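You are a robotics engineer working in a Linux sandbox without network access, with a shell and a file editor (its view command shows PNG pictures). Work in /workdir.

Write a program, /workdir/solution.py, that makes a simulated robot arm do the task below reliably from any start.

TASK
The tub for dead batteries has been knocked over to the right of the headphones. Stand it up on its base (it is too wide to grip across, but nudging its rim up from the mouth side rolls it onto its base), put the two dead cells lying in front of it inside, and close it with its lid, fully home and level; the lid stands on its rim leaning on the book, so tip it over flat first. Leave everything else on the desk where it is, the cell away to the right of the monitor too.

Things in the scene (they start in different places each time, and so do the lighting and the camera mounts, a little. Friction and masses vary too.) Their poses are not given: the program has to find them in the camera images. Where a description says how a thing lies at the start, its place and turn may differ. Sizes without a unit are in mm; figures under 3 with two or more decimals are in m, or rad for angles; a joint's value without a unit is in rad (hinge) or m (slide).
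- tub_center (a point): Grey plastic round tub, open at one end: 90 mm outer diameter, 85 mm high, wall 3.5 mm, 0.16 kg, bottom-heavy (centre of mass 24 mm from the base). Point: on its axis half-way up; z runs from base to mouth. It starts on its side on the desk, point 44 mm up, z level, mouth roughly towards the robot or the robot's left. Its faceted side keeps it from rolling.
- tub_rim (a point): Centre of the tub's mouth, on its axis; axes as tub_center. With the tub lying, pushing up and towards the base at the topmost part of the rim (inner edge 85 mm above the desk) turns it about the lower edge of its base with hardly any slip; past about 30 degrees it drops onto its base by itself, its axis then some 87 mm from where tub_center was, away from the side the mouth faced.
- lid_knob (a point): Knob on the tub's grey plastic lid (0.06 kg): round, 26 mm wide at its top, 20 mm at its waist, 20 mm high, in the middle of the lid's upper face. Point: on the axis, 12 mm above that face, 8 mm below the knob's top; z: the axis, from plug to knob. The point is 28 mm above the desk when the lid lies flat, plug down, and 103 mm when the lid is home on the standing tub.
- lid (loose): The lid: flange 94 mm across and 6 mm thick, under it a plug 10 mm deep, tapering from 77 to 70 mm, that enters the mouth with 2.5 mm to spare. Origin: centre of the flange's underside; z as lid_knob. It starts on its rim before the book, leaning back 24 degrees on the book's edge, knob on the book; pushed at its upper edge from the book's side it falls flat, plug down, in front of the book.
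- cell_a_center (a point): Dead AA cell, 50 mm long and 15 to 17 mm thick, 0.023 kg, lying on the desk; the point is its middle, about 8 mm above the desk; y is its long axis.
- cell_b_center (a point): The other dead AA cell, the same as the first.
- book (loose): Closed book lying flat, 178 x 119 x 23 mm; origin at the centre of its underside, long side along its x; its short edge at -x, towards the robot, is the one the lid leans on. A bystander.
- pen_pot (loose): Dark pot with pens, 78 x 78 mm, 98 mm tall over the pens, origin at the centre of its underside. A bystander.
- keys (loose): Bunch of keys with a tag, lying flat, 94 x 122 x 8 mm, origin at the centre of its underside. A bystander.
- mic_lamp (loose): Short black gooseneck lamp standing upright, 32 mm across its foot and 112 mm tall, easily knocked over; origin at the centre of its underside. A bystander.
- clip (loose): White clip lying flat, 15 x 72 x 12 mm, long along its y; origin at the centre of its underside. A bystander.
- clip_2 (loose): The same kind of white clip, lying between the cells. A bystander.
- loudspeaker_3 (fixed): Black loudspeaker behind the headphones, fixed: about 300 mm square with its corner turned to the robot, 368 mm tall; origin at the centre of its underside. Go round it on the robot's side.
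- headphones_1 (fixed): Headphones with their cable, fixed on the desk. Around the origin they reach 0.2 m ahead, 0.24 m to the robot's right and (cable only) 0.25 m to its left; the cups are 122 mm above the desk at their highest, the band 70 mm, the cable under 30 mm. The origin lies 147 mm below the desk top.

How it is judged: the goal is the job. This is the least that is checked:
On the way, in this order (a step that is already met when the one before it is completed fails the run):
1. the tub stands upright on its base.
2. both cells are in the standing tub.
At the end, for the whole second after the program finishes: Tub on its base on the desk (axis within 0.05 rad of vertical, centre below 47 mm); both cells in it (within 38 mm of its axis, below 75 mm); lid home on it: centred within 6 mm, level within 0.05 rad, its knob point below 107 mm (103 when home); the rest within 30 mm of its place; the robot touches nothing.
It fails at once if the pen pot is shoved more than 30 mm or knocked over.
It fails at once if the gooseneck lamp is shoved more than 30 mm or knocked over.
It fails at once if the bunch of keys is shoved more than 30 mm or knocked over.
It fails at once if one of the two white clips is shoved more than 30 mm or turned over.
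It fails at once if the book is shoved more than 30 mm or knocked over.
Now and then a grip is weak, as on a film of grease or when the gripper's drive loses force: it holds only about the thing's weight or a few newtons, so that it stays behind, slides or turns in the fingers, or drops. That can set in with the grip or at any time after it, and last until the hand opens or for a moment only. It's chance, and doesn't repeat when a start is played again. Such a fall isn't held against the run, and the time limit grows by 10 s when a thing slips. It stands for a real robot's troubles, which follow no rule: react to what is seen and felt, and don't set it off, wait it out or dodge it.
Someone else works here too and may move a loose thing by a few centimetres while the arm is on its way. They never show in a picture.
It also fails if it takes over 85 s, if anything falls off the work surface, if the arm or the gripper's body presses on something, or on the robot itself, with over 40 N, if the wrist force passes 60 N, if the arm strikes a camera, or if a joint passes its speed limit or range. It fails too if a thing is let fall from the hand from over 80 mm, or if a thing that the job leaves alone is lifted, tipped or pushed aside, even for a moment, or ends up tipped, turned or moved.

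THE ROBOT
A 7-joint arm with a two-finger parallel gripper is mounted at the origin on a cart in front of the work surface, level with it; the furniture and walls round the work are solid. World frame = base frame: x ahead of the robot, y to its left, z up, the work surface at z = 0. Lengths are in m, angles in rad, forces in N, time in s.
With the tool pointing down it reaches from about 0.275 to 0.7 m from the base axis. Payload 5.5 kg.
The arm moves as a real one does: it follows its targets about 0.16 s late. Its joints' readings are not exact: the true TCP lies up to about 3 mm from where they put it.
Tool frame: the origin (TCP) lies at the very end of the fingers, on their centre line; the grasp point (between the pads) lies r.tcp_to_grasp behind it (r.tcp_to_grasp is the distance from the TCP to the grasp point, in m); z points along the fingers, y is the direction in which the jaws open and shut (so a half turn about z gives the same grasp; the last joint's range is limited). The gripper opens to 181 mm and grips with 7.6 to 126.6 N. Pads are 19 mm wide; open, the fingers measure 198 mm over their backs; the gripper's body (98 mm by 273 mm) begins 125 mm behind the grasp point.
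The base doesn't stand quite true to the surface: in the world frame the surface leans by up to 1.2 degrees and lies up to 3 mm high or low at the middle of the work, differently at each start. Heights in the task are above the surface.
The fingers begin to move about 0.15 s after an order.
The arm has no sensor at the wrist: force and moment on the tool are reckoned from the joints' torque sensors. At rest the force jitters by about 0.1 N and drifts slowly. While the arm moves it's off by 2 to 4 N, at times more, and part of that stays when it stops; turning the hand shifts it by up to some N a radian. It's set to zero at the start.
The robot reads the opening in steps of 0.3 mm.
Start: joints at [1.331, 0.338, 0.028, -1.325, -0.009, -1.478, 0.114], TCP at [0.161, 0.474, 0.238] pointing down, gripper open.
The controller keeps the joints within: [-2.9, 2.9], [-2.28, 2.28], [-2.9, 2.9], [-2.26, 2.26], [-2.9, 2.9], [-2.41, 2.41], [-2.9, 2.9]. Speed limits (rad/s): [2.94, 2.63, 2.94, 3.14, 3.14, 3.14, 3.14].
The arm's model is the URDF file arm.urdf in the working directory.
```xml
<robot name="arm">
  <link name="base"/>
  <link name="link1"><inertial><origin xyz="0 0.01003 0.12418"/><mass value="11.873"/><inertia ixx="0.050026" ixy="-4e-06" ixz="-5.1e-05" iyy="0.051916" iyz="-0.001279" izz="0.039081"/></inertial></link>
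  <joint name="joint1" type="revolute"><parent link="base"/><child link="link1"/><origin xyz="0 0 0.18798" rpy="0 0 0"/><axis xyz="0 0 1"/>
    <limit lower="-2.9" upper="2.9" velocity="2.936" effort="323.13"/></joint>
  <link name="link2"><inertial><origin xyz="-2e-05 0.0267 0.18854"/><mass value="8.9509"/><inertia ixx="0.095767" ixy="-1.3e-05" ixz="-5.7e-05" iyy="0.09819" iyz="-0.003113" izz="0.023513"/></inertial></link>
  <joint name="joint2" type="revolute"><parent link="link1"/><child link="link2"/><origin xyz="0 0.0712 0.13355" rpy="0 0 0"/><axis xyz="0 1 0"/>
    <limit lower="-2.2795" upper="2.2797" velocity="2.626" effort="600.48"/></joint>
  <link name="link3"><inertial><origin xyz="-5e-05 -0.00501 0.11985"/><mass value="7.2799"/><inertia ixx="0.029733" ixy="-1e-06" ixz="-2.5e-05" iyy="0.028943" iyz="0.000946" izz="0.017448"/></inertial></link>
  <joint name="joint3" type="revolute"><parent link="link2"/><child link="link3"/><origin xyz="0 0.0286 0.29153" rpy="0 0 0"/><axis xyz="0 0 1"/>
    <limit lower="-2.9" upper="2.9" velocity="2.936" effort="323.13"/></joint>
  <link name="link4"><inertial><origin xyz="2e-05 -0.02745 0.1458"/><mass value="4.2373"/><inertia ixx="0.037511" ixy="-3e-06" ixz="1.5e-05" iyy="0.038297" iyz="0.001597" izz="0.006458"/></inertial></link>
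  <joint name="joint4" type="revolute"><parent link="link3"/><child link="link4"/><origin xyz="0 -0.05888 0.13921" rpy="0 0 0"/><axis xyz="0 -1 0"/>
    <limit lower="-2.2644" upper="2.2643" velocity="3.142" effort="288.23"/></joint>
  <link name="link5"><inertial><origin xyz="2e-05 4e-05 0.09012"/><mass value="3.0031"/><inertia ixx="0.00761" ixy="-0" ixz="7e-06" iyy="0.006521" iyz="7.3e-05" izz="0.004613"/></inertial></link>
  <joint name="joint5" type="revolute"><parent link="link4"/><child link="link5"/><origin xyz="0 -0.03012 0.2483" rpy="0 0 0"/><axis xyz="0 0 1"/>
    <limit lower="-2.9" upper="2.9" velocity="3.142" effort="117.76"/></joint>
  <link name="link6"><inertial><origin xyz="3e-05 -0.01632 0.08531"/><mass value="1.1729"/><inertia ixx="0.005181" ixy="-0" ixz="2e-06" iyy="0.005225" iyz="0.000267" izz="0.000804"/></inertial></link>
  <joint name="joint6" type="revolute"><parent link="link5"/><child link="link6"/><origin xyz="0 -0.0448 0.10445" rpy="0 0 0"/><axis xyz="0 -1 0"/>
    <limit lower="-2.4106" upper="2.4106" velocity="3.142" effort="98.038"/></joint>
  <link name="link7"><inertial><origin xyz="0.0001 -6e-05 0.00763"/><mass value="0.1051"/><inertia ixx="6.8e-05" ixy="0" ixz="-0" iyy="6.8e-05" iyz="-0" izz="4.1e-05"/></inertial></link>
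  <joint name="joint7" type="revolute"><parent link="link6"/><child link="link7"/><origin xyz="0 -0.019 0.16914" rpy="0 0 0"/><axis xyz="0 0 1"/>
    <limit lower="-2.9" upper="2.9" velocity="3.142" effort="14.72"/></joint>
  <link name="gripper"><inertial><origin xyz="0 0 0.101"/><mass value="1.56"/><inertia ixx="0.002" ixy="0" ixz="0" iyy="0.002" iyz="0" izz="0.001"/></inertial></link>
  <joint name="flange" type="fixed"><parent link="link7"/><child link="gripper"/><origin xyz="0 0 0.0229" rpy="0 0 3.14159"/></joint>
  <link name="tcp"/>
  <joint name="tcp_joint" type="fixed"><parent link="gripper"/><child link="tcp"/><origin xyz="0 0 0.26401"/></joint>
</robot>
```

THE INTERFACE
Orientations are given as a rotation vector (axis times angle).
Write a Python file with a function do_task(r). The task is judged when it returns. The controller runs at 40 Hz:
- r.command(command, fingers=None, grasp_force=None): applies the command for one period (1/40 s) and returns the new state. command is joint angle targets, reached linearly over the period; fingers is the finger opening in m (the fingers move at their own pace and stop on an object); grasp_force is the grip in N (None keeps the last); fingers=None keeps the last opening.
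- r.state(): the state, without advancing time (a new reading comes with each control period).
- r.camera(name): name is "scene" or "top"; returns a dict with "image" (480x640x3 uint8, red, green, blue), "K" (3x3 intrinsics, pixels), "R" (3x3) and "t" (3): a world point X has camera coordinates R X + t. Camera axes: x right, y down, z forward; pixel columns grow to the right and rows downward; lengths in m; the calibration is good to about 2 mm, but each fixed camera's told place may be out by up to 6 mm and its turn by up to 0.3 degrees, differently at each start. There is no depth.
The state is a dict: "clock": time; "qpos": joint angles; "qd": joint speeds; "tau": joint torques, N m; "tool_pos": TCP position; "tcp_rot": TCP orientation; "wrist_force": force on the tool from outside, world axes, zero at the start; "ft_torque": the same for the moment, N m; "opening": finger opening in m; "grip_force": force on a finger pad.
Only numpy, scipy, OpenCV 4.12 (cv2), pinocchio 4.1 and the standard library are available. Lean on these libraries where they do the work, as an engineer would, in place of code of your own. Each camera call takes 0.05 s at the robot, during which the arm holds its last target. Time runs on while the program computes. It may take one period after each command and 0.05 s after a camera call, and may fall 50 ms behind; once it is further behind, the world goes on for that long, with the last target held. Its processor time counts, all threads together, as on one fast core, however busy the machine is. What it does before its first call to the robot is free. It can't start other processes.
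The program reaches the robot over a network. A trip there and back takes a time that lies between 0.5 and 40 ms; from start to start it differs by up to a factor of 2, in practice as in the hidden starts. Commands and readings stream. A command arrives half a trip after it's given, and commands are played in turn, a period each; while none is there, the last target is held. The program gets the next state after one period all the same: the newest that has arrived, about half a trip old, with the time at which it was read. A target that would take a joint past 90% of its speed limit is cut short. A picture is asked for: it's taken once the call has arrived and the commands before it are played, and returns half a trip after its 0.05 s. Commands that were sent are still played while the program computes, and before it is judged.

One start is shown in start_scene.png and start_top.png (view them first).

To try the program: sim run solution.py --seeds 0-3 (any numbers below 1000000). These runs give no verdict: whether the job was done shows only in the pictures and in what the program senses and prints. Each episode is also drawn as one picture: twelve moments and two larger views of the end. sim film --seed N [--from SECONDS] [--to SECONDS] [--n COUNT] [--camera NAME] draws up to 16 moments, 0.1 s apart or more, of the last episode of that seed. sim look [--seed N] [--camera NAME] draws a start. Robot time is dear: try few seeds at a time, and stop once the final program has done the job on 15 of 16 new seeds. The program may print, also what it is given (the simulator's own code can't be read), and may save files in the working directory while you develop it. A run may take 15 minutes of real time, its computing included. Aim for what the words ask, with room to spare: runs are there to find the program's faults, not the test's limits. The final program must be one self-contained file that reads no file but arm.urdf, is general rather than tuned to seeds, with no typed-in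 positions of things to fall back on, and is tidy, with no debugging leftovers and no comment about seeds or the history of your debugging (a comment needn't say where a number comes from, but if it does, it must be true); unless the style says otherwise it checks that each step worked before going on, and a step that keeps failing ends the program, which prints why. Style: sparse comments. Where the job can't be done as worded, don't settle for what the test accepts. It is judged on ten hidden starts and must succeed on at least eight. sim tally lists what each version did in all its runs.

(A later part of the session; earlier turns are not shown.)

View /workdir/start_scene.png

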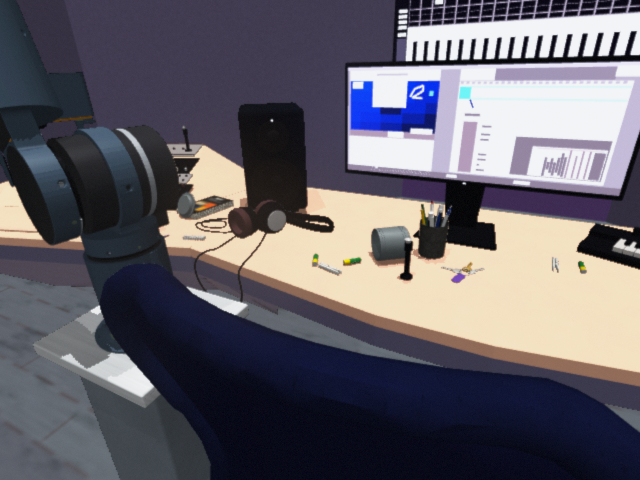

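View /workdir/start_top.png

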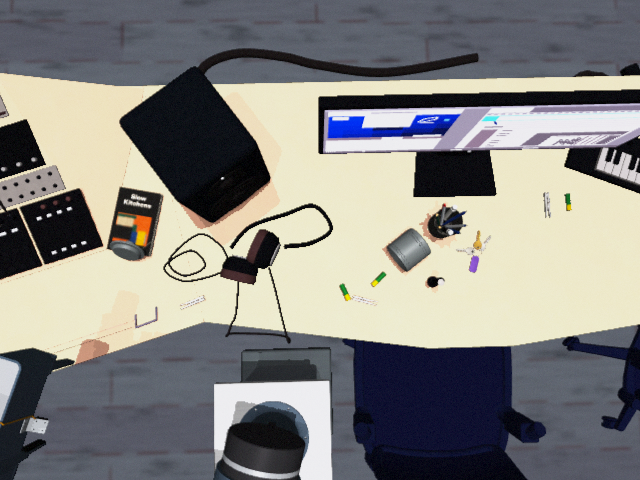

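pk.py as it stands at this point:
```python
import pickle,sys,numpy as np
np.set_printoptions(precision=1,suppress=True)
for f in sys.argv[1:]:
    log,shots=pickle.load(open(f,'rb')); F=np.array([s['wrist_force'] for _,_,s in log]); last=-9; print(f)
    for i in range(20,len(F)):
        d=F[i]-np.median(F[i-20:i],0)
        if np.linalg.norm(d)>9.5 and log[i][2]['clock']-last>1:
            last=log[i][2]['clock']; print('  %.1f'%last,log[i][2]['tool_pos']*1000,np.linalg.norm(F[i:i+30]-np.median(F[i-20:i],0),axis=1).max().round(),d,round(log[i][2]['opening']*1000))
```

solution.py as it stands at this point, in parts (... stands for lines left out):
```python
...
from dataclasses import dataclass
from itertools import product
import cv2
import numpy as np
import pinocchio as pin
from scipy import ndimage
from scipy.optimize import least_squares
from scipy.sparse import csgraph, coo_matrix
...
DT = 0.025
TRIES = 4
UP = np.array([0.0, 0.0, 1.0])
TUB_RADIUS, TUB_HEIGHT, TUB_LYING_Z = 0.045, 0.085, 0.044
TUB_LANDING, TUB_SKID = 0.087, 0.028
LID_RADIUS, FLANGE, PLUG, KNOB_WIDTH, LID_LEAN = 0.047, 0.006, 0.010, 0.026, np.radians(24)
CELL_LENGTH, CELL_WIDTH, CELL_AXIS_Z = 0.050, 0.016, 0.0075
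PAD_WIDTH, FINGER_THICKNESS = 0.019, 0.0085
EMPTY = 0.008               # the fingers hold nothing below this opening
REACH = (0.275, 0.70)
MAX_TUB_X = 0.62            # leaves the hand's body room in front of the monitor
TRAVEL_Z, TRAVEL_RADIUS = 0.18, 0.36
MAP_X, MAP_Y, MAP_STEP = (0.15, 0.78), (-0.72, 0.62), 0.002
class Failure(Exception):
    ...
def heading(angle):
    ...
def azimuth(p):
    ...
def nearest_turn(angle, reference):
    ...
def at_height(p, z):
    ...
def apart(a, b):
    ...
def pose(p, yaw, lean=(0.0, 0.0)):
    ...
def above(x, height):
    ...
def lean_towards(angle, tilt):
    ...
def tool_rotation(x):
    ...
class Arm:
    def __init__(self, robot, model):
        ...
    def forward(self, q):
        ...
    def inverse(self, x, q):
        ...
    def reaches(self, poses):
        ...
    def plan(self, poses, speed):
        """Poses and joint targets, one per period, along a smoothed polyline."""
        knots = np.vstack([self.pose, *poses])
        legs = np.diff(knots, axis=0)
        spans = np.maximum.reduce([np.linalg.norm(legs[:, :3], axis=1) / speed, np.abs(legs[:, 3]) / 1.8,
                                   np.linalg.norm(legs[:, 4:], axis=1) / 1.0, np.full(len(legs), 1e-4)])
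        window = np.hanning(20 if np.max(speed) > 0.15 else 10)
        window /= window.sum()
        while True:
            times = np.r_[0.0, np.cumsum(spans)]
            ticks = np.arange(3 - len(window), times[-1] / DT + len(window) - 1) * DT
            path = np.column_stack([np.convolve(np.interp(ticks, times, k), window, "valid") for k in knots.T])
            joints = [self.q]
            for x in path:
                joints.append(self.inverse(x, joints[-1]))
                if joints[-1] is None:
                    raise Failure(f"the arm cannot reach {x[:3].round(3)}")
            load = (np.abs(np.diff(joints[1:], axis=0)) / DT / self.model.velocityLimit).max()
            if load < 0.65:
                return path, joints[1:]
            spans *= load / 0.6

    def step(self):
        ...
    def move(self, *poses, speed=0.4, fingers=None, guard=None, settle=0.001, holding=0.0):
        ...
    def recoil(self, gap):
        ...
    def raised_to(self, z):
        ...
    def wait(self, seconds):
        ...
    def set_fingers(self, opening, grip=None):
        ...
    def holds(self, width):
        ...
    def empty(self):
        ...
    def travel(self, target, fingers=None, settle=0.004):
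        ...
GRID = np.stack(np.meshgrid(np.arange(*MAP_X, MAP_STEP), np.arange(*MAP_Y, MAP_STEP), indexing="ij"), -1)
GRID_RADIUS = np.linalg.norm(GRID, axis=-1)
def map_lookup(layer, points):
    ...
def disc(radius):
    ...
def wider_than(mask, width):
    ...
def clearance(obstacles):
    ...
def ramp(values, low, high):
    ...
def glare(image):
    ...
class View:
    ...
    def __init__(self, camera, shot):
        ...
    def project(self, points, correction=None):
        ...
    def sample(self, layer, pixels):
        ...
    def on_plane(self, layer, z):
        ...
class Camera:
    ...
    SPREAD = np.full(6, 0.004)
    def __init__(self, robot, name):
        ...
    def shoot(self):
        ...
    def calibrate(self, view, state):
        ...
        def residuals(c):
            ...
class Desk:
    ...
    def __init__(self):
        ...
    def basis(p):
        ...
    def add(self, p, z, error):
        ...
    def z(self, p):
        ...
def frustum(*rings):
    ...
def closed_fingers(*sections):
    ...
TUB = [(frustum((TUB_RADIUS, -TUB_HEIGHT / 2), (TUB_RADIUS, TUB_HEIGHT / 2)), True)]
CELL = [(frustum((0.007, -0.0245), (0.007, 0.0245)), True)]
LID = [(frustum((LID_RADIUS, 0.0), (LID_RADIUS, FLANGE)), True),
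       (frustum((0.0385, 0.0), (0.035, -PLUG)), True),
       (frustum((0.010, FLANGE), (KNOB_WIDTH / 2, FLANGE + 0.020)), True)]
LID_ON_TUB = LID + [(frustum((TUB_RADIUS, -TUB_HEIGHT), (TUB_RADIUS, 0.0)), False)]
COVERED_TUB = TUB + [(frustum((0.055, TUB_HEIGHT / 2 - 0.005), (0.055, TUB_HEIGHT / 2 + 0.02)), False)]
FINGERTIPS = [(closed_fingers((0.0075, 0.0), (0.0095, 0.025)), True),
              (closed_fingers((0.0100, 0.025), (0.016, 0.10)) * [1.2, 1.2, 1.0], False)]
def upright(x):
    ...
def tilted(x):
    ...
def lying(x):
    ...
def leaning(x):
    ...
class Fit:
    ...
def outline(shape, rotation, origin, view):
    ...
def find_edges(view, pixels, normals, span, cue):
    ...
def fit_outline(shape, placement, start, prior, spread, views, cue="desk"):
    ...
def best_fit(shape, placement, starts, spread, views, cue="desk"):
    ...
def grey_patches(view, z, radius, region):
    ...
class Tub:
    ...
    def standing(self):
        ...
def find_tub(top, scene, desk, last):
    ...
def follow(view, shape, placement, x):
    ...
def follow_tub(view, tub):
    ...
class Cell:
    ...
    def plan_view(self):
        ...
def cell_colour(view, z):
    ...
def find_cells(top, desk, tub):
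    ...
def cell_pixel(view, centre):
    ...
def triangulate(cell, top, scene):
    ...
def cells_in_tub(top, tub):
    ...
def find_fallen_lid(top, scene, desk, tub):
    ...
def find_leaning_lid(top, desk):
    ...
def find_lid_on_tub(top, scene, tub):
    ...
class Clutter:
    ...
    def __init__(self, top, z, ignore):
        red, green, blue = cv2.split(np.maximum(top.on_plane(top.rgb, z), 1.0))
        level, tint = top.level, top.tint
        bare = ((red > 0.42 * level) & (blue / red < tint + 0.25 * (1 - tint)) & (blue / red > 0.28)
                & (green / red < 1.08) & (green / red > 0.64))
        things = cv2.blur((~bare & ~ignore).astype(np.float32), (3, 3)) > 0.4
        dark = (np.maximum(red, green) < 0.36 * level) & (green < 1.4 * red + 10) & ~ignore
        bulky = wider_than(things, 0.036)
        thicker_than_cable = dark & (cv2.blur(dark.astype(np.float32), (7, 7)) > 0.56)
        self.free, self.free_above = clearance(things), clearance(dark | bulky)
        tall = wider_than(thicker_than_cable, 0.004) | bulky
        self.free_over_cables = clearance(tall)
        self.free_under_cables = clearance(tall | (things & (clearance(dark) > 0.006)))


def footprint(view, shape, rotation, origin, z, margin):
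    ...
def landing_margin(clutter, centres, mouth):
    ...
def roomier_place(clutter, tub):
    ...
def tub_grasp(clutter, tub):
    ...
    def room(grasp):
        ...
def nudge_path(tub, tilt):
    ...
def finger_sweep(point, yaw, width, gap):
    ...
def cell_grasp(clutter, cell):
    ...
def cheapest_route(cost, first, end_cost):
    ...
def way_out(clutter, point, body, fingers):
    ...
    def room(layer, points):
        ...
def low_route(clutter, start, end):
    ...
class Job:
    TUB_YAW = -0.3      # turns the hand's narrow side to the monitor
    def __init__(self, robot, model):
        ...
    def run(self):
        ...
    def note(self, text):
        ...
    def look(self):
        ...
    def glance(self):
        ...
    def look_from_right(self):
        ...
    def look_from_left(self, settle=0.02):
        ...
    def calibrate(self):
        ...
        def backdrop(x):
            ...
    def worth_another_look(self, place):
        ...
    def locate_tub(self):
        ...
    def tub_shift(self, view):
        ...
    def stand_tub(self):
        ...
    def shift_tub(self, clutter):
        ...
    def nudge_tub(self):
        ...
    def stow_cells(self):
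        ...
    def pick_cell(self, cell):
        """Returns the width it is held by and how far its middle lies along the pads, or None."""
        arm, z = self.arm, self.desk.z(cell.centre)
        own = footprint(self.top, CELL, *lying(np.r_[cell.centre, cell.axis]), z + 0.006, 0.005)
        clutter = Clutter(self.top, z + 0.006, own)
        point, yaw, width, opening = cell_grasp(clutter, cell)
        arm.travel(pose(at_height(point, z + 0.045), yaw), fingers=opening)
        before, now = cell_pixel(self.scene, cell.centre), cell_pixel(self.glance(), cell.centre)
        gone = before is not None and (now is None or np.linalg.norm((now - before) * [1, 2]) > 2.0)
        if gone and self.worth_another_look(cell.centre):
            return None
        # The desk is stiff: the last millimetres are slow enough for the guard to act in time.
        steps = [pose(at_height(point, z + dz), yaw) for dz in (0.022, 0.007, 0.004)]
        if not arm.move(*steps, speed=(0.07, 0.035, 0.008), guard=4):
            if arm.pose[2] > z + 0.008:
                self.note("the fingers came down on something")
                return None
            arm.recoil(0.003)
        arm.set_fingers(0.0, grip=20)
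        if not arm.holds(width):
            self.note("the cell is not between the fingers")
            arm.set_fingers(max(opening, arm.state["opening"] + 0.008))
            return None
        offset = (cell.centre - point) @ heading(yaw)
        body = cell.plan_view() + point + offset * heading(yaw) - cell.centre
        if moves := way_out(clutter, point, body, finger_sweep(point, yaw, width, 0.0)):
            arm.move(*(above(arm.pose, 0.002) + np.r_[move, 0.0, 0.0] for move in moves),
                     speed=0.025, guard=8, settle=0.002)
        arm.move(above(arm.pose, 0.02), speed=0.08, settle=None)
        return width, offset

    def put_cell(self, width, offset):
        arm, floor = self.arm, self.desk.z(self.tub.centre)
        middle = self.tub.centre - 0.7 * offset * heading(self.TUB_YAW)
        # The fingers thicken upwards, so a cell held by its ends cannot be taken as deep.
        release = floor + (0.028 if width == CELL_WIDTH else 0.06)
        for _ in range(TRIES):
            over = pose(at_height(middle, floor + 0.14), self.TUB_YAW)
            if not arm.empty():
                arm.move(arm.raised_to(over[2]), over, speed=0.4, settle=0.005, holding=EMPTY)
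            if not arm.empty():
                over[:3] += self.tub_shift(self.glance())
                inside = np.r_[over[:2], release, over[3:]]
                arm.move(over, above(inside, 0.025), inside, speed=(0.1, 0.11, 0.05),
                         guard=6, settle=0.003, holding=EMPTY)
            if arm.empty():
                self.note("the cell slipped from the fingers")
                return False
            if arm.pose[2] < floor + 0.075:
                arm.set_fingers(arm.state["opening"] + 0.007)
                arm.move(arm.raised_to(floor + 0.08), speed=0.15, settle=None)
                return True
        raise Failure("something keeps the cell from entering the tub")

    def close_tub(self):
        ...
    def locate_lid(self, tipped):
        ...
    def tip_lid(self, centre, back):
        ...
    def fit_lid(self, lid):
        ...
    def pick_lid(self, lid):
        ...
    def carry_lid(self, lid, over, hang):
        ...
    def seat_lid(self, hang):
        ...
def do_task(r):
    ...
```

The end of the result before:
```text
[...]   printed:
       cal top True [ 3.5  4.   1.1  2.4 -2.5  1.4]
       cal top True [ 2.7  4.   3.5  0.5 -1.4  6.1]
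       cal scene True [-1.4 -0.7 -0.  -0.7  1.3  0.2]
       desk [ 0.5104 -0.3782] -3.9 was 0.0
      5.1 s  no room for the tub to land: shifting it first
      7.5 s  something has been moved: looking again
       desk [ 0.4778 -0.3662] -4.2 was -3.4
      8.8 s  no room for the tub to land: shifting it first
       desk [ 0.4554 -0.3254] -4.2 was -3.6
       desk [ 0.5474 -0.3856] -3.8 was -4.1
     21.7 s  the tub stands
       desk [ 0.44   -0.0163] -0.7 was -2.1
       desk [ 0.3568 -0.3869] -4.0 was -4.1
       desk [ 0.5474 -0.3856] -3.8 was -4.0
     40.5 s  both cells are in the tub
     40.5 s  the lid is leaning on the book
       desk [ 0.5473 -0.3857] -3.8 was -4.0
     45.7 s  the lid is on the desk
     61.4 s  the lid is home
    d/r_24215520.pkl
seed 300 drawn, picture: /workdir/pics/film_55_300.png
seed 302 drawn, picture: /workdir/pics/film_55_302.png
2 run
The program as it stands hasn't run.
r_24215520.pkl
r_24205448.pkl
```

```bash
cd /workdir && python3 pk.py d/r_24215520.pkl d/r_24205448.pkl; cat tl.py; sim tally | tail -3
```

```text
d/r_24215520.pkl
  25.5 [436.7 -33.4   2.9] 20.0 [-0.4  0.1 12. ] 16
  37.0 [ 546.9 -385.8   24.5] 12.0 [-1.  -0.  11.5] 16
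  59.0 [ 547.2 -385.9  101.2] 13.0 [-1.3 -0.4 11. ] 25
d/r_24205448.pkl
  51.0 [ 590.  -358.    98.3] 15.0 [-1.5  2.9 13. ] 25
import pickle,sys,numpy as np
from solution import *
np.set_printoptions(precision=4,suppress=True,linewidth=150)
log,shots=pickle.load(open(sys.argv[1],'rb'))
M=pin.buildModelFromUrdf('arm.urdf');D=M.createData()
a,b,k=float(sys.argv[2]),float(sys.argv[3]),int(sys.argv[4])
for q,kw,s in log[::k]:
    if a<=s['clock']<=b:
        pin.framesForwardKinematics(M,D,q); p=D.oMf[M.getFrameId('tcp')].translation
        print('%.2f'%s['clock'],(p*1000).round(1),((s['tool_pos']-p)*1000).round(1),s['wrist_force'].round(1),'%.1f %.1f'%(s['opening']*1000,s['grip_force']),abs(s['qd']).max().round(2))
version 17, solution.py: 3 runs, on seeds 300,302,305; peak wrist force 32 N, highest fall 14 mm, largest shift of a thing to be left alone 0 mm
version 18, dev.py: 2 runs, on seeds 300,302; peak wrist force 19 N, highest fall 9 mm, largest shift of a thing to be left alone 0 mm
The program as it stands hasn't run.
```

```bash
cd /workdir && python3 tl.py d/r_24215520.pkl 24.6 27.4 3; echo; python3 tl.py d/r_24205448.pkl 49.8 52 3; echo;  python3 tl.py d/r_24215520.pkl 36.5 37.6 2
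```

```text
24.63 [436.7 -33.    4.3] [-0.3 -0.4  1.5] [-1.6  1.4  0.5] 28.0 0.0 0.04
24.71 [436.7 -33.    3.7] [-0.2 -0.3  1.3] [-0.9  1.2  0.9] 28.0 0.0 0.03
24.78 [436.7 -33.    3.2] [-0.  -0.3  1.3] [-0.7  0.5  0.6] 28.0 0.0 0.02
24.86 [436.7 -33.    3. ] [ 0.1 -0.3  1. ] [-0.9 -0.   0.9] 28.0 0.0 0.02
24.93 [436.7 -33.    3. ] [ 0.  -0.3  0.5] [-1.   0.1  0.9] 28.0 0.0 0.01
25.01 [436.7 -33.    3. ] [-0.  -0.3  0.2] [-0.8  0.2  0.8] 28.0 0.0 0.01
25.08 [436.7 -33.    3. ] [-0.  -0.3  0.1] [-0.8  0.1  0.8] 26.4 0.0 0.0
25.16 [436.7 -33.    3. ] [ 0.  -0.3  0.1] [ 0.9 -0.4  0.3] 16.4 20.3 0.01
25.23 [436.7 -33.    3. ] [ 0.2 -0.3  0.1] [ 0.6 -0.6  0.8] 16.4 20.0 0.0
25.31 [437.2 -33.    3.3] [-0.3 -0.3 -0.2] [ 0.6 -0.5  0.6] 16.4 20.0 0.0
25.38 [438.5 -33.    4.2] [-1.6 -0.3 -1.1] [-1.5  0.8  0.6] 16.4 20.0 0.39
25.46 [439.5 -33.    4.9] [-2.7 -0.3 -1.8] [-1.6  0.9  4. ] 16.4 20.0 0.79
25.53 [440.  -33.3   5. ] [-3.3 -0.1 -2.1] [-0.1  0.7 15.8] 16.4 20.0 1.17
25.61 [436.3 -33.4   2.8] [-0.4 -0.  -0. ] [-0.7  0.2 18.4] 16.4 20.0 1.23
25.68 [436.3 -33.4   2.8] [-0.4 -0.  -0. ] [-1.   0.7 19.5] 16.4 20.0 0.68
25.76 [436.3 -33.4   3.1] [-0.5 -0.  -0.3] [-2.6  1.2 20. ] 16.4 20.0 0.32
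25.83 [436.3 -33.4   6.1] [-0.5 -0.  -3.3] [-2.   1.  19.5] 16.4 20.0 0.14
25.91 [436.3 -33.4  11.8] [-0.5 -0.  -9. ] [-1.9  0.4 18.1] 16.4 20.0 0.06
25.98 [436.3 -33.4  17.7] [ -2.   -0.1 -14.1] [ 1.5  0.2 -0.8] 16.4 20.0 0.15
26.06 [436.3 -33.4  21.9] [ -6.2  -0.3 -15.3] [ 2.   1.  -6.3] 16.4 20.0 0.2
26.13 [436.3 -33.4  22.8] [ -6.1  -0.3 -10.3] [ 0.5 -2.4 -5.5] 16.1 19.9 0.17
26.21 [436.3 -33.4  23.3] [-2.9 -0.1 -5.1] [-0.5 -1.1 -2.5] 15.8 20.0 0.1
26.28 [436.3 -33.4  27.5] [-0.8 -0.  -5.9] [-0.2 -1.2 -3.5] 15.8 20.0 0.07
26.36 [436.3 -33.4  39.5] [ -1.2  -0.  -15.5] [-0.3  0.  -4.5] 15.8 20.0 0.16
26.43 [436.3 -33.4  60.4] [ -2.9  -0.1 -31.3] [-0.6  0.7 -5.3] 15.8 20.0 0.38
26.51 [436.6 -34.4  86.9] [ -4.4   0.9 -45.8] [ 0.4  0.2 -4.9] 15.5 20.0 0.63
26.58 [438.2 -39.9 111. ] [ -5.7   6.4 -50.3] [-1.6 -0.7 -2.8] 15.5 19.8 0.82
26.66 [442.  -53.4 127. ] [ -6.7  18.6 -41.9] [-1.4 -0.1 -0.8] 15.5 19.8 0.83
26.73 [448.3 -75.3 134.3] [ -8.1  34.4 -26. ] [-2.6  1.8  2.8] 15.5 19.8 0.68
26.81 [ 456.1 -102.5  135.9] [ -9.9  48.3 -10.9] [-1.4  3.2  1.6] 15.5 19.8 0.55
26.88 [ 464.3 -131.3  136. ] [-11.1  56.6  -0.7] [-1.5  2.7  2.8] 15.5 19.8 0.67
26.96 [ 472.6 -160.1  136. ] [-12.   59.9   4. ] [-2.8  1.4  1.1] 15.5 19.8 0.74
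27.03 [ 480.8 -189.   136. ] [-12.9  60.9   5. ] [ 0.3  1.2 -0.8] 15.5 19.8 0.74
27.11 [ 489.  -217.8  136. ] [-13.6  61.1   4.8] [-1.   1.3  0.3] 15.5 19.8 0.75
27.18 [ 497.3 -246.6  136. ] [-14.   61.1   4.6] [-1.1  0.6  0.6] 15.5 19.8 0.83
27.26 [ 505.5 -275.5  136. ] [-14.1  61.    4.8] [-1.8 -1.   0.5] 15.5 19.8 0.92
27.33 [ 513.8 -304.3  136. ] [-14.   61.    5.1] [-2.7 -1.1 -1.3] 15.5 19.8 1.01

49.82 [ 589.9 -358.1  112.6] [0.6 0.5 1. ] [-1.   0.5  0.3] 25.2 12.0 0.01
49.89 [ 589.9 -358.1  111.5] [0.6 0.4 1.8] [-1.4  0.5  0.7] 25.2 12.0 0.02
49.97 [ 589.9 -358.1  110.1] [0.5 0.2 2.5] [-0.9  0.7  0.1] 25.2 12.0 0.03
50.04 [ 589.9 -358.1  108.8] [0.3 0.1 2.9] [-1.2  0.1 -0.2] 25.2 12.0 0.04
50.12 [ 589.9 -358.1  107.4] [0.3 0.1 3.1] [-1.1  0.3  0.3] 25.2 12.0 0.05
50.19 [ 589.9 -358.1  106.1] [0.2 0.1 2.9] [-0.2 -0.4  0. ] 25.2 12.0 0.05
50.27 [ 589.9 -358.1  104.7] [0.1 0.1 2.7] [-0.7 -0.3 -0.4] 25.2 12.0 0.05
50.34 [ 589.9 -358.1  103.4] [0.  0.2 2.5] [-1.4 -0.5 -0.6] 25.2 12.0 0.05
50.42 [ 589.9 -358.1  102. ] [0.  0.2 2.5] [-0.9 -1.1 -0.8] 25.2 12.0 0.05
50.49 [ 589.9 -358.1  101. ] [0.  0.2 2.3] [-0.4 -1.3  0.4] 25.2 12.0 0.04
50.57 [ 589.9 -358.1  100.3] [0.  0.2 1.8] [-1.  -0.7 -0. ] 25.2 12.0 0.04
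50.64 [ 589.9 -358.1   99.7] [0.  0.2 1.4] [-1.1 -1.  -0.7] 25.2 12.0 0.03
50.72 [ 589.9 -358.1   99.1] [0.  0.2 1.2] [-1.9 -1.7 -1.2] 25.2 12.0 0.02
50.79 [ 589.9 -358.1   98.5] [0.1 0.1 1.2] [-3.1 -1.8 -0.9] 25.2 12.0 0.02
50.87 [ 589.9 -358.1   97.9] [0.1 0.1 1.2] [-2.7 -1.4 -0.9] 25.2 12.0 0.02
50.94 [ 589.9 -358.1   97.3] [0.1 0.1 1.2] [-2.9 -0.5 -0.8] 25.2 12.0 0.02
51.02 [ 590.  -358.    98.3] [ 0.  -0.  -0.1] [-4.1  1.9 13.9] 25.2 12.0 0.0
51.09 [ 590.  -358.    98.3] [ 0.  -0.  -0.1] [-4.   1.9 13.8] 25.2 12.0 0.0
51.17 [ 590.  -358.    98.3] [ 0.  -0.  -0.1] [-4.   1.9 13.8] 25.2 12.0 0.0
51.24 [ 590.  -358.    98.3] [ 0.  -0.  -0.1] [-4.1  1.9 13.8] 25.2 12.0 0.0
51.32 [ 590.  -358.    98.3] [ 0.   0.  -0.2] [-2.3 -0.2 -0.6] 29.8 0.0 0.0
51.39 [ 590.  -358.    98.3] [-0.   0.  -0.2] [-2.9 -0.  -1.1] 41.0 0.0 0.0
51.47 [ 590.  -358.    98.3] [-0.   0.  -0.2] [-2.8  0.  -1.4] 44.1 0.0 0.0
51.54 [ 590.  -358.    98.3] [-0.   0.  -0.2] [-3.   0.  -1.1] 44.7 0.0 0.0
51.62 [ 590.  -358.    99.4] [-0.   0.  -1.3] [-2.9 -0.1 -1.2] 45.0 0.0 0.0
51.69 [ 590.  -358.   104.7] [-0.   0.  -6.6] [-3.  -0.1 -1.2] 45.0 0.0 0.0
51.77 [ 590. -358.  112.] [ -1.3   0.7 -13.8] [-2.9 -1.2 -2.6] 45.0 0.0 0.15
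51.84 [ 590.  -358.   117.3] [ -3.2   1.6 -15.6] [-4.1 -1.5 -2.5] 45.0 0.0 0.21
51.92 [ 590.  -358.   118.3] [ -1.9   1.  -10.7] [-2.8 -0.8 -0.2] 45.0 0.0 0.21
51.99 [ 590.  -358.   118.9] [-0.6  0.3 -6.9] [-1.1 -2.2  0.6] 45.0 0.0 0.11

36.54 [ 547.4 -385.6   35.4] [-0.4 -0.1  7.5] [-1.   0.2  1.2] 16.4 20.0 0.12
36.59 [ 547.4 -385.6   32.9] [-0.2 -0.3  7.5] [-0.6  0.4  1.7] 16.4 20.0 0.12
36.64 [ 547.4 -385.6   30.4] [-0.1 -0.4  7.7] [-1.7 -0.4  1.8] 16.4 20.0 0.11
36.69 [ 547.4 -385.6   27.9] [ 0.  -0.4  7.8] [-2.1 -1.   2. ] 16.4 20.0 0.11
36.74 [ 547.4 -385.6   25.7] [ 0.  -0.4  7.5] [-1.9 -0.5  1.4] 16.4 20.0 0.11
36.79 [ 547.4 -385.6   24.4] [-0.  -0.4  6.3] [-1.  -0.5  1.7] 16.4 20.0 0.1
36.84 [ 547.4 -385.6   24. ] [-0.2 -0.3  4.3] [-0.8 -0.8  1. ] 16.4 20.0 0.08
36.89 [ 547.4 -385.6   24. ] [-0.4 -0.2  2.4] [-1.  -1.4 -0.1] 16.4 20.0 0.06
36.94 [ 547.4 -385.6   24. ] [-0.5 -0.1  1. ] [-0.3 -0.9 -0. ] 16.4 20.0 0.03
36.99 [ 547.4 -385.6   24. ] [-0.5 -0.2  0.5] [-2.  -0.5 12.8] 16.4 20.0 0.01
37.04 [ 547.4 -385.6   24. ] [-0.5 -0.2  0.4] [-2.9 -0.2 13.5] 16.4 20.0 0.0
37.09 [ 547.4 -385.6   24. ] [-0.1 -0.3  0.4] [ 0.1 -1.1  1. ] 20.1 0.0 0.02
37.14 [ 547.4 -385.6   24. ] [ 0.2 -0.5  0.4] [ 0.4 -0.7  0.8] 22.2 0.0 0.0
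37.19 [ 547.4 -385.6   24. ] [ 0.2 -0.5  0.4] [-0.  -0.6  0.5] 23.1 0.0 0.0
37.24 [ 547.4 -385.6   24.1] [ 0.2 -0.5  0.2] [-0.1 -1.   1.1] 23.4 0.0 0.01
37.29 [ 547.4 -385.6   25.6] [-0.2 -0.3 -1.5] [-0.5 -0.7  0.7] 23.4 0.0 0.01
37.34 [ 547.4 -385.6   30.2] [-0.3 -0.2 -6.1] [-0.5 -0.9  0.9] 23.4 0.0 0.0
37.39 [ 547.4 -385.6   37.1] [ -0.3  -0.2 -13.1] [-0.5 -1.1  1. ] 23.4 0.0 0.0
37.44 [ 547.4 -385.6   44.6] [ -1.9   0.7 -20.6] [ 1.6 -1.9  0.1] 23.4 0.0 0.18
37.49 [ 547.4 -385.6   52.1] [ -5.1   2.6 -26.5] [-1.8 -1.2 -1.5] 23.4 0.0 0.27
37.54 [ 547.4 -385.6   59.6] [ -6.    3.1 -29.1] [-1.3 -0.4 -2.4] 23.4 0.0 0.29
37.59 [ 547.4 -385.6   67. ] [ -4.7   2.4 -28.7] [-0.8 -0.3 -3.2] 23.4 0.0 0.31
```

```bash
cd /workdir && cat > e.py <<'E'
s=open('solution.py').read()
def rep(a,b):
    global s
    assert s.count(a)==1,(s.count(a),a); s=s.replace(a,b)
rep('''            arm.move(*(above(arm.pose, 0.002) + np.r_[move, 0.0, 0.0] for move in moves),
                     speed=0.025, guard=8, settle=0.002)
''','''            arm.move(above(arm.pose, 0.004), speed=0.015)
            arm.move(*(arm.pose + np.r_[move, 0.0, 0.0] for move in moves), speed=0.025, guard=8, settle=0.002)
''')
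rep('''        spans = np.maximum.reduce([np.linalg.norm(legs[:, :3], axis=1) / speed, np.abs(legs[:, 3]) / 1.8,
''','''        turn_rate = np.minimum(1.8, speed / 0.05)
        spans = np.maximum.reduce([np.linalg.norm(legs[:, :3], axis=1) / speed, np.abs(legs[:, 3]) / turn_rate,
''')
rep("(0.028 if width","(0.033 if width")
open('solution.py','w').write(s)
E
python3 e.py; awk 'length>120' solution.py; cat solution.py wrap.txt > dev.py; sim run dev.py --seeds 302,305 | grep -v "desk \[\|cal " | cut -c1-200; sim tally | tail -2; python3 pk.py $(ls -t d/r_* | head -2)
```

```text
seed 302: ran (37.48 s, 0.61 s of it while the program computed)
  peaks (forces smoothed over 0.04 s; joint_speed as a share of its limit): {'wrist_N': 19.08, 'joint_speed': 0.6}; upsets: ['tub was moved 35 mm at 4.2 s']
  printed:
      5.1 s  no room for the tub to land: shifting it first
      7.5 s  something has been moved: looking again
      8.8 s  no room for the tub to land: shifting it first
     21.7 s  the tub stands
     27.3 s  the cell slipped from the fingers
     34.5 s  the cell slipped from the fingers
    Stopped: there is no room for the fingers beside the cell.
    d/r_24297231.pkl
seed 305: ran (57.34 s, 0.85 s of it while the program computed)
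  peaks (forces smoothed over 0.04 s; joint_speed as a share of its limit): {'wrist_N': 13.44, 'joint_speed': 0.6}; upsets: ['tub was moved 32 mm at 3.9 s']
  printed:
      5.1 s  no room for the tub to land: shifting it first
      7.4 s  something has been moved: looking again
     14.4 s  the tub stands
     35.0 s  both cells are in the tub
     35.0 s  the lid is leaning on the book
     39.9 s  the lid is on the desk
     55.8 s  the lid is home
    d/r_24314210.pkl
seed 302 drawn, picture: /workdir/pics/film_57_302.png
seed 305 drawn, picture: /workdir/pics/film_57_305.png
2 run
version 19, dev.py: 2 runs, on seeds 302,305; peak wrist force 19 N, highest fall 14 mm, largest shift of a thing to be left alone 0 mm
The program as it stands hasn't run.
d/r_24314210.pkl
  53.2 [ 585.3 -366.4   91.3] 14.0 [-0.4  0.9 11.9] 25
  54.7 [ 576.2 -361.6  154.5] 10.0 [ 8.2 -5.   1.7] 45
d/r_24297231.pkl
  26.6 [434.1 -32.7   3.8] 12.0 [-1.3 -9.2 -4.3] 16
  32.8 [434.2 -30.6   3.2] 11.0 [ 9.1  1.8 -2.4] 16
  33.9 [431.2 -30.7   3.8] 32.0 [-9.4 -1.1 -1.2] 16
```

```bash
cd /workdir && python3 - <<'E'
import pickle,numpy as np
from solution import *
np.set_printoptions(precision=1,suppress=True,linewidth=150)
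log,shots=pickle.load(open('d/r_24297231.pkl','rb'))
M=pin.buildModelFromUrdf('arm.urdf');D=M.createData()
for a,b in((25.1,27.4),(31.5,34.6)):
  for q,kw,s in log[::3]:
    if a<=s['clock']<=b:
        pin.framesForwardKinematics(M,D,q); p=D.oMf[M.getFrameId('tcp')].translation
        print('%.2f'%s['clock'],(p*1000),(s['tool_pos']*1000),'%.0f'%np.degrees(azimuth(pin.exp3(s['tcp_rot'])[:,0])),s['wrist_force'],(s['ft_torque']*10),'%.1f %.1f'%(s['opening']*1000,s['grip_force']))
  print()
print([(i,x[0],round(x[1]['clock'],1)) if isinstance(x[1],dict) and 'clock' in x[1] else (i,x[0]) for i,x in enumerate(shots)])
E
cat sh2.py; sim look --seed 302 --camera scene
```

```text
25.17 [436.7 -33.1   3. ] [436.7 -33.4   3.1] 79 [ 0.7 -0.3  0.3] [-2.2 -4.6 -0.8] 16.4 20.3
25.24 [436.7 -33.1   3. ] [436.9 -33.4   3.1] 79 [ 0.2 -0.5  0.7] [-1.9 -3.5 -0.9] 16.4 20.0
25.32 [436.7 -33.1   3.3] [436.9 -33.4   3.1] 79 [ 0.2 -0.4  0.7] [-1.9 -3.8 -0.9] 16.4 20.0
25.39 [436.7 -33.1   4.3] [436.9 -33.4   3.1] 79 [ 0.2 -0.4  0.7] [-1.8 -3.7 -0.9] 16.4 20.0
25.47 [436.7 -33.1   5.4] [436.9 -33.4   3.1] 79 [ 0.1 -0.5  0.7] [-1.8 -3.7 -0.9] 16.4 20.0
25.54 [436.7 -33.1   6.4] [436.9 -33.4   3.1] 79 [ 0.2 -0.5  0.6] [-2.  -3.6 -0.9] 16.4 20.0
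25.62 [436.7 -33.1   6.9] [436.3 -33.4   3.1] 79 [ 5.3  0.4 -0.5] [  1.1 -18.   -1.9] 16.4 20.0
25.69 [436.7 -33.1   7. ] [435.4 -33.5   3.2] 79 [ 7.   0.1 -3.4] [ -0.8 -21.9  -2.3] 16.4 20.0
25.77 [436.7 -33.1   7. ] [435.1 -33.5   3.5] 79 [ 6.5 -0.4 -5.7] [ -4.1 -22.8  -2.8] 16.4 20.1
25.84 [436.7 -33.1   7. ] [435.  -33.5   3.7] 79 [ 7.1 -0.9 -7. ] [ -4.7 -22.9  -2.7] 16.4 20.1
25.92 [436.7 -33.1   7. ] [435.  -33.5   3.8] 79 [ 7.2 -1.  -7.2] [ -4.7 -23.4  -2.7] 16.4 20.1
25.99 [436.7 -33.1   7. ] [435.  -33.5   3.8] 79 [ 7.4 -0.9 -7.3] [ -4.8 -23.5  -2.7] 16.4 20.1
26.07 [436.7 -33.1   7. ] [435.  -33.5   3.8] 79 [ 7.5 -0.9 -7.3] [ -4.7 -23.7  -2.7] 16.4 20.1
26.14 [436.7 -33.1   7. ] [435.  -33.5   3.8] 79 [ 7.5 -0.9 -7.3] [ -4.7 -23.8  -2.7] 16.4 20.1
26.22 [436.7 -33.1   7. ] [435.  -33.5   3.8] 79 [ 7.5 -0.8 -7.2] [ -4.7 -23.9  -2.8] 16.4 20.1
26.29 [436.7 -33.1   7. ] [435.  -33.5   3.8] 79 [ 7.5 -0.8 -7.2] [ -4.7 -23.8  -2.8] 16.4 20.1
26.37 [437.1 -32.7   7. ] [435.  -33.5   3.8] 79 [ 7.5 -0.8 -7.3] [ -4.6 -24.1  -2.7] 16.4 20.1
26.44 [438.3 -31.5   7. ] [434.9 -33.4   3.8] 79 [ 8.1 -3.7 -7.5] [-12.8 -25.7  -2.9] 16.4 20.1
26.52 [439.7 -30.4   7. ] [434.4 -33.1   3.8] 79 [ 7.3 -7.6 -9. ] [-24.8 -21.6  -2.4] 16.4 20.1
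26.59 [441.4 -30.1   7. ] [434.1 -32.5   3.9] 79 [  4.4 -10.7 -11. ] [-29.9 -16.1  -2. ] 16.4 20.1
26.67 [442.8 -30.1   7. ] [434.7 -31.7   4.6] 79 [ -0.1  -6.7 -12.9] [-18.1  -5.2  -1.1] 16.1 20.0
26.74 [443.6 -30.1   7. ] [436.3 -31.1   5.3] 80 [-2.1 -4.3 -9.2] [-11.1  -2.4  -1.4] 16.1 20.0
26.82 [436.3 -31.1   5.3] [438.2 -30.8   5.7] 81 [ 4.8  0.2 -7.2] [ -1.9 -16.8  -2. ] 16.1 20.0
26.89 [436.3 -31.1   5.3] [438.4 -30.8   5.7] 81 [-0.4 -1.  -7.7] [-5.6 -8.3 -2. ] 16.1 20.0
26.97 [436.3 -31.1   6.2] [438.6 -30.8   5.2] 82 [ 3.4 -0.3 -3.5] [ -2.7 -16.4  -2.4] 16.1 20.0
27.04 [436.3 -31.1  10.4] [437.8 -30.8   4.8] 82 [ 7.7 -0.5 -6.4] [ -3.  -24.3  -2.5] 16.4 20.1
27.12 [436.3 -31.1  16.3] [438.1 -30.8   6. ] 82 [  6.3  -2.8 -11.4] [-12.3 -16.9  -1.4] 16.1 20.1
27.19 [436.3 -31.1  22. ] [436.9 -30.9   8.9] 82 [ 13.2  -4.3 -16.8] [-15.7 -38.2  -2.9] 16.1 19.1
27.27 [436.3 -31.1  25. ] [432.3 -31.1  12.9] 82 [-0.  -0.8  0.3] [0.9 0.8 0.3] 7.6 0.2
27.34 [436.3 -31.1  25.4] [431.5 -31.1  17.8] 82 [-2.6 -1.3 -0.7] [ 1.6 -1.2 -0.8] 1.5 0.0

31.52 [434.4 -31.    8.5] [434.4 -30.6  13.7] 79 [-0.9  0.4  0.9] [-1.1 -0.9 -0.6] 24.0 0.0
31.59 [434.4 -31.    6.4] [434.6 -30.6  11.3] 79 [-0.9 -0.7 -0.1] [ 0.9 -1.2 -0.4] 24.0 0.0
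31.67 [434.4 -31.    5.5] [434.5 -30.6   8.8] 79 [ 0.2 -0.3  0.6] [-0.2  0.2  0.1] 24.0 0.0
31.74 [434.4 -31.    4.8] [434.3 -30.6   6.8] 79 [-0.5 -0.2 -0.1] [ 0.  -0.5 -0.3] 24.0 0.0
31.82 [434.4 -31.    4.2] [434.2 -30.6   5.5] 79 [ 0.4 -0.2  0.1] [0.  0.6 0.4] 24.0 0.0
31.89 [434.4 -31.    3.7] [434.4 -30.6   4.8] 79 [ 0.5 -0.   0.3] [-0.1  0.8  0.3] 24.0 0.0
31.97 [434.4 -31.    3.2] [434.5 -30.6   4.3] 79 [0.6 0.1 0.6] [-0.5  0.8  0.2] 24.0 0.0
32.04 [434.4 -31.    3.1] [434.6 -30.6   3.8] 79 [0.3 0.4 0.5] [-0.9  0.5  0. ] 24.0 0.0
32.12 [434.4 -31.    3.1] [434.5 -30.6   3.4] 79 [0.1 0.5 0. ] [-0.7  0.2  0. ] 24.0 0.0
32.19 [434.4 -31.    3.1] [434.5 -30.6   3.2] 79 [-0.   0.3 -0.1] [-0.3 -0.  -0.1] 24.0 0.0
32.27 [434.4 -31.    3.1] [434.5 -30.6   3.1] 79 [-0.1  0.1 -0.1] [ 0.  -0.1 -0.1] 19.2 0.0
32.34 [434.4 -31.    3.1] [434.8 -30.6   3.1] 79 [ 3.  -0.6 -0.6] [-5.3 -7.5 -1. ] 16.4 20.0
32.42 [434.4 -31.    3.1] [435.1 -30.6   3.1] 79 [ 4.3 -0.6 -0.7] [ -5.5 -12.3  -1.4] 16.4 20.0
32.49 [434.4 -31.    3.7] [435.  -30.5   3.1] 79 [ 3.  -0.  -0.9] [-4.7 -9.3 -1.3] 16.4 20.0
32.57 [434.4 -31.    4.8] [435.  -30.5   3.1] 79 [ 2.8  0.  -0.8] [-4.5 -8.7 -1.1] 16.4 20.0
32.64 [434.4 -31.    5.9] [435.  -30.5   3.1] 79 [ 2.7 -0.  -0.8] [-4.5 -8.5 -1.2] 16.4 20.0
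32.72 [434.4 -31.    6.8] [434.9 -30.5   3.1] 79 [ 8.1  0.5 -2.1] [ -3.1 -22.4  -1.8] 16.4 20.0
32.79 [434.4 -31.    7.1] [434.4 -30.5   3.2] 79 [11.4  1.8 -3.2] [ -1.  -32.3  -2.8] 16.4 20.1
32.87 [434.4 -31.    7.1] [433.9 -30.6   3.2] 79 [12.5  2.1 -2.8] [  0.  -36.7  -3.4] 16.4 20.2
32.94 [434.4 -31.    7.1] [433.7 -30.6   3.2] 79 [13.2  2.2 -5.5] [ -0.8 -37.8  -3.4] 16.4 20.2
33.02 [434.4 -31.    7.1] [433.3 -30.6   3.4] 79 [12.1 -0.9 -7.6] [ -8.8 -32.9  -2.8] 16.4 20.2
33.09 [434.4 -31.    7.1] [433.2 -30.6   3.4] 79 [11.5  0.9 -7.5] [ -4.4 -30.5  -2.5] 16.4 20.2
33.17 [434.4 -31.    7.1] [433.1 -30.6   3.4] 79 [11.5  1.3 -7.5] [ -3.1 -30.3  -2.3] 16.4 20.2
33.24 [434.4 -31.    7.1] [433.  -30.6   3.4] 79 [11.3  1.3 -7.3] [ -2.6 -29.5  -2.4] 16.4 20.2
33.32 [434.4 -31.    7.1] [433.  -30.6   3.4] 79 [11.3  1.3 -7.4] [ -2.4 -29.3  -2.4] 16.4 20.2
33.39 [434.4 -31.    7.1] [433.  -30.6   3.4] 79 [11.3  1.3 -7.4] [ -2.4 -29.2  -2.3] 16.4 20.2
33.47 [434.4 -31.1   7.1] [433.  -30.6   3.4] 79 [11.3  1.3 -7.4] [ -2.3 -29.4  -2.3] 16.4 20.2
33.54 [434.8 -31.4   7.1] [433.  -30.6   3.4] 79 [11.4  1.3 -7.5] [ -2.3 -29.6  -2.3] 16.4 20.2
33.62 [435.4 -32.    7.1] [432.9 -30.6   3.4] 79 [10.6  1.6 -7.5] [  0.1 -28.5  -2. ] 16.4 20.1
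33.69 [436.  -32.6   7.1] [432.5 -30.6   3.4] 78 [ 8.1  2.4 -7.8] [  1.5 -26.4  -2.4] 16.4 20.1
33.77 [436.7 -33.3   7.1] [431.8 -30.7   3.4] 76 [ 6.2 -1.2 -7.5] [ -6.7 -22.7  -2.3] 16.4 20.1
33.84 [437.3 -33.8   7.1] [431.3 -30.7   3.5] 74 [ 3.2 -1.  -9.6] [ -6.5 -14.1  -1.5] 16.4 20.0
33.92 [438.  -34.    7.1] [431.2 -30.7   3.8] 72 [-0.2  0.2 -8.9] [-4.  -3.1 -0.4] 16.4 20.0
33.99 [431.2 -30.8   3.9] [431.5 -30.9   4.2] 70 [-0.8  0.1 -5.9] [-4.3 -1.3 -0.6] 16.4 20.0
34.07 [431.2 -30.8   3.9] [431.7 -30.9   4.1] 68 [-0.5 -2.3 -3.8] [-5.2 -2.3 -0.6] 16.4 20.0
34.14 [431.2 -30.8   4.2] [431.4 -30.9   3. ] 67 [ 2.5 -0.3  9.2] [ -1.4 -11.5  -0.9] 16.4 20.0
34.22 [431.2 -30.8   7.2] [431.2 -30.8   2.8] 67 [ 3.3 -2.  13.6] [ -5.1 -13.6  -1. ] 16.4 20.0
34.29 [431.2 -30.8  12.9] [431.1 -30.7   3.6] 67 [-1.1 -2.3 -6.2] [-6.4 -2.1 -0.8] 16.4 20.0
34.37 [431.2 -30.8  18.9] [430.6 -30.7   5.8] 67 [  8.9  -3.2 -12.4] [-10.9 -29.3  -3.3] 16.4 20.1
34.44 [431.2 -30.8  23.1] [427.9 -30.8   9.6] 67 [ 6.2 -0.4 -2.6] [ -1.  -11.6  -0.5] 14.9 18.9
34.52 [431.2 -30.8  23.9] [424.6 -30.9  14.3] 67 [-1.2  0.6 -0.5] [-1.4  1.8 -0.1] 4.9 0.0
34.59 [431.2 -30.8  24.6] [426.7 -30.7  19. ] 67 [-0.4  1.2  0.7] [-1.5 -0.4 -0.4] 0.9 0.0

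[(0, 'top', 2.0), (1, 'scene', 2.0), (2, 'top', 5.1), (3, 'scene', 5.2), (4, 'scene', 7.5), (5, 'top', 8.9), (6, 'scene', 8.9), (7, 'scene', 10.4), (8, 'top', 16.4), (9, 'scene', 16.4), (10, 'scene', 17.7), (11, 'top', 21.8), (12, 'scene', 21.8), (13, 'scene', 23.6), (14, 'top', 28.9), (15, 'scene', 29.0), (16, 'scene', 30.7), (17, 'top', 36.0), (18, 'scene', 36.0)]
import pickle,sys,cv2,numpy as np
ims=[]
for a in sys.argv[1:]:
    f,ii=a.split(':'); log,shots=pickle.load(open(f,'rb'))
    for i in map(int,ii.split(',')):
        n,s,c=shots[i]; im=c['image'][...,::-1]
        im=im[160:310,160:460] if n=='scene' else im[180:360,90:450]
        im=cv2.resize(im,(900,450),interpolation=cv2.INTER_CUBIC); cv2.putText(im,'%s %d %.1f'%(f[-8:-4],i,s['clock']),(5,20),0,.7,(0,0,255),2); ims.append(im)
while len(ims)%2: ims.append(ims[0]*0)
cv2.imwrite('z0.png',np.vstack([np.hstack(ims[i:i+2]) for i in range(0,len(ims),2)]))
picture: /workdir/pics/look_69.png
```

```bash
cd /workdir && cat > e.py <<'E'
s=open('solution.py').read()
def rep(a,b):
    global s
    assert s.count(a)==1,(s.count(a),a); s=s.replace(a,b)
rep('''            arm.move(above(arm.pose, 0.004), speed=0.015)
            arm.move(*(arm.pose + np.r_[move, 0.0, 0.0] for move in moves), speed=0.025, guard=8, settle=0.002)
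''','''            if map_lookup(clutter.cables, body).min() > 0.008:
                arm.move(above(arm.pose, 0.004), speed=0.015)
            # A light grip lets the cell give way to the desk or to a cable that lies over it.
            arm.grip = 8
            arm.move(*(arm.pose + np.r_[move, 0.0, 0.0] for move in moves), speed=0.025, guard=14, settle=0.002)
            arm.grip = 20
''')
rep('''        self.free_under_cables = clearance(tall | (things & (clearance(dark) > 0.006)))
''','''        self.to_dark = clearance(dark)
        self.free_under_cables = clearance(tall | (things & (self.to_dark > 0.006)))
''')
rep("clutter.cables","clutter.to_dark")
open('solution.py','w').write(s)
E
python3 e.py; awk 'length>120' solution.py; cat solution.py wrap.txt > dev.py; sim run dev.py --seeds 302 | grep -v "desk \[\|cal " | cut -c1-200; sim tally | tail -2; f=$(ls -t d/r_* | head -1); python3 pk.py $f; python3 tl.py $f 25.1 29.3 4
```

```text
seed 302: ran (81.23 s, 1.05 s of it while the program computed)
  peaks (forces smoothed over 0.04 s; joint_speed as a share of its limit): {'wrist_N': 13.52, 'joint_speed': 0.6}; upsets: ['tub was moved 35 mm at 4.2 s']
  printed:
      5.1 s  no room for the tub to land: shifting it first
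      7.5 s  something has been moved: looking again
      8.9 s  no room for the tub to land: shifting it first
     21.8 s  the tub stands
     28.7 s  the cell slipped from the fingers
     49.0 s  both cells are in the tub
     49.0 s  the lid is leaning on the book
     54.0 s  the lid is on the desk
     61.9 s  the lid slipped from the fingers
     64.1 s  the lid is on the desk
     79.6 s  the lid is home
    d/r_24427117.pkl
seed 302 drawn, picture: /workdir/pics/film_58_302.png
1 run
version 20, dev.py: 1 runs, on seeds 302; peak wrist force 14 N, highest fall 10 mm, largest shift of a thing to be left alone 0 mm
The program as it stands hasn't run.
d/r_24427117.pkl
  77.4 [ 531.7 -393.7   98.4] 15.0 [-1.1  2.5 13.6] 25
25.16 [436.8 -33.1   3. ] [-0.  -0.3  0.1] [-0.3 -0.2  0.7] 26.4 0.0 0.0
25.26 [436.8 -33.1   3. ] [ 0.1 -0.3  0.1] [ 0.9 -0.6  0.3] 16.4 20.0 0.01
25.36 [436.9 -33.    3. ] [ 0.1 -0.4  0.1] [ 1.1 -0.9  0.1] 16.4 8.0 0.0
25.46 [437.6 -32.3   3. ] [-0.5 -1.1  0.1] [ 0.5 -0.5  0.5] 16.7 1.9 0.14
25.56 [438.4 -31.5   3. ] [-1.5 -1.5 -0.1] [1.4 0.  1.1] 17.3 1.4 0.34
25.66 [439.3 -30.6   3. ] [-2.8 -1.6 -0.7] [ 1.7 -0.3  0.4] 18.2 1.4 0.43
25.76 [440.8 -30.1   3. ] [-4.7 -1.3 -1.4] [-0.1  0.3  1.3] 19.5 1.4 0.41
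25.86 [443.3 -30.1   3. ] [-7.4 -0.8 -2.1] [-0.8  0.2  0. ] 20.7 1.4 0.22
25.96 [445.8 -30.1   3. ] [-6.7 -0.5 -1.6] [-0.6  0.4 -2.6] 18.5 1.4 0.11
26.06 [448.3 -30.1   3. ] [-5.1 -0.3 -0.8] [-0.4  1.7 -0.3] 16.7 1.5 0.1
26.16 [450.7 -30.1   3. ] [-4.6 -0.1 -0.6] [-0.8  0.6 -0.4] 16.7 1.4 0.09
26.26 [452.3 -30.6   3. ] [-3.3  0.9 -0.5] [-1.4  0.5 -0.3] 16.7 1.4 0.1
26.36 [453.2 -31.5   3. ] [-1.9  2.1 -0.4] [-2.3  2.  -0.6] 16.7 1.4 0.32
26.46 [454.  -32.3   3. ] [-1.5  3.  -0.3] [-2.1  2.4 -0.9] 16.7 1.4 0.45
26.56 [455.1 -33.4   3. ] [-1.6  3.9 -0.3] [-1.9  1.9 -0.8] 16.7 1.4 0.48
26.66 [456.7 -35.    3. ] [-2.2  4.7 -0.2] [-2.2  0.1 -0.8] 16.7 1.4 0.32
26.76 [457.8 -37.1   3. ] [-1.8  5.2 -0.1] [-2.3  0.8  0.8] 16.7 1.4 0.15
26.86 [458.1 -39.1   3. ] [-0.7  4.7 -0.2] [-2.1  1.5  1.1] 16.7 1.4 0.11
26.96 [458.9 -40.1   3. ] [-1.   3.  -0.2] [-2.2  1.   1.3] 16.7 1.4 0.27
27.06 [459.7 -41.    3. ] [-1.3  2.  -0.1] [0.2 1.3 0.2] 16.7 1.4 0.42
27.16 [460.5 -41.9   3. ] [-1.2  1.8 -0. ] [-1.   2.2  0.4] 16.7 1.4 0.48
27.26 [460.8 -43.8   3. ] [-0.7  2.7 -0.1] [-0.3  1.1  1. ] 16.7 1.4 0.4
27.36 [461.3 -45.5   3. ] [-0.6  3.  -0.1] [-2.   0.4 -0.1] 16.7 1.4 0.28
27.46 [462.1 -46.4   3. ] [-1.1  2.1 -0.1] [-1.5  0.7  0.3] 16.7 1.4 0.38
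27.56 [463.  -47.3   3. ] [-1.2  1.7 -0. ] [-0.1  2.2 -0.7] 16.7 1.4 0.47
27.66 [463.8 -48.1   3. ] [-1.3  1.6 -0. ] [-1.4  1.6 -1.5] 16.7 1.4 0.5
27.76 [464.7 -49.    3. ] [-1.3  1.6 -0. ] [-1.8  1.2 -1.3] 16.7 1.4 0.51
27.86 [465.6 -49.8   3. ] [-1.3  1.6 -0.1] [-1.8  1.2 -0.6] 16.7 1.4 0.51
27.96 [466.4 -50.7   3. ] [-1.3  1.6 -0.1] [-1.1  1.6 -1.3] 16.7 1.4 0.52
28.06 [466.8 -51.1   3. ] [-0.8  1.2 -0.1] [-1.3  2.1 -0.8] 16.7 1.4 0.44
28.16 [466.8 -51.1   3. ] [-0.2  0.6 -0.1] [-0.4  2.7 -1. ] 16.7 1.4 0.21
28.26 [466.8 -51.1   3. ] [-0.1  0.4 -0.1] [-1.5  2.7 -1. ] 16.7 1.4 0.08
28.36 [466.8 -51.1   3.9] [-0.1  0.3 -0.9] [-0.3  2.3 -1.7] 16.7 1.4 0.02
28.46 [466.8 -51.1  10. ] [-0.6  0.3 -6.9] [-0.2  2.2 -1.5] 16.7 1.4 0.06
28.56 [466.8 -51.1  18. ] [ -2.5   0.3 -13.2] [-1.   1.1 -1.4] 16.7 1.4 0.15
28.66 [466.8 -51.1  22.7] [ -2.3   0.2 -11.6] [-0.1  1.1 -0.1] 11.2 1.0 0.17
28.76 [466.8 -51.1  23.2] [ 0.   0.2 -4.1] [-0.8  1.  -0.7] 1.5 0.0 0.11
28.86 [466.8 -51.1  29. ] [ 0.9  0.3 -5.8] [-0.9 -0.1 -1.3] 0.6 0.0 0.07
28.96 [466.8 -51.1  51.4] [ -1.3   0.2 -24.9] [ 0.2  1.1 -2.6] 0.6 0.0 0.26
29.06 [466.8 -51.1  92.3] [ -3.9   0.3 -52.2] [-2.3 -0.3 -5. ] 0.6 0.0 0.65
29.16 [465.  -52.  137.3] [ -2.2   1.1 -66.2] [-1.5  2.1 -2.1] 0.6 0.0 1.0
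29.26 [457.1 -56.1 167.6] [  8.    4.7 -54.2] [-0.4  1.4 -1.1] 0.6 0.0 1.0
```

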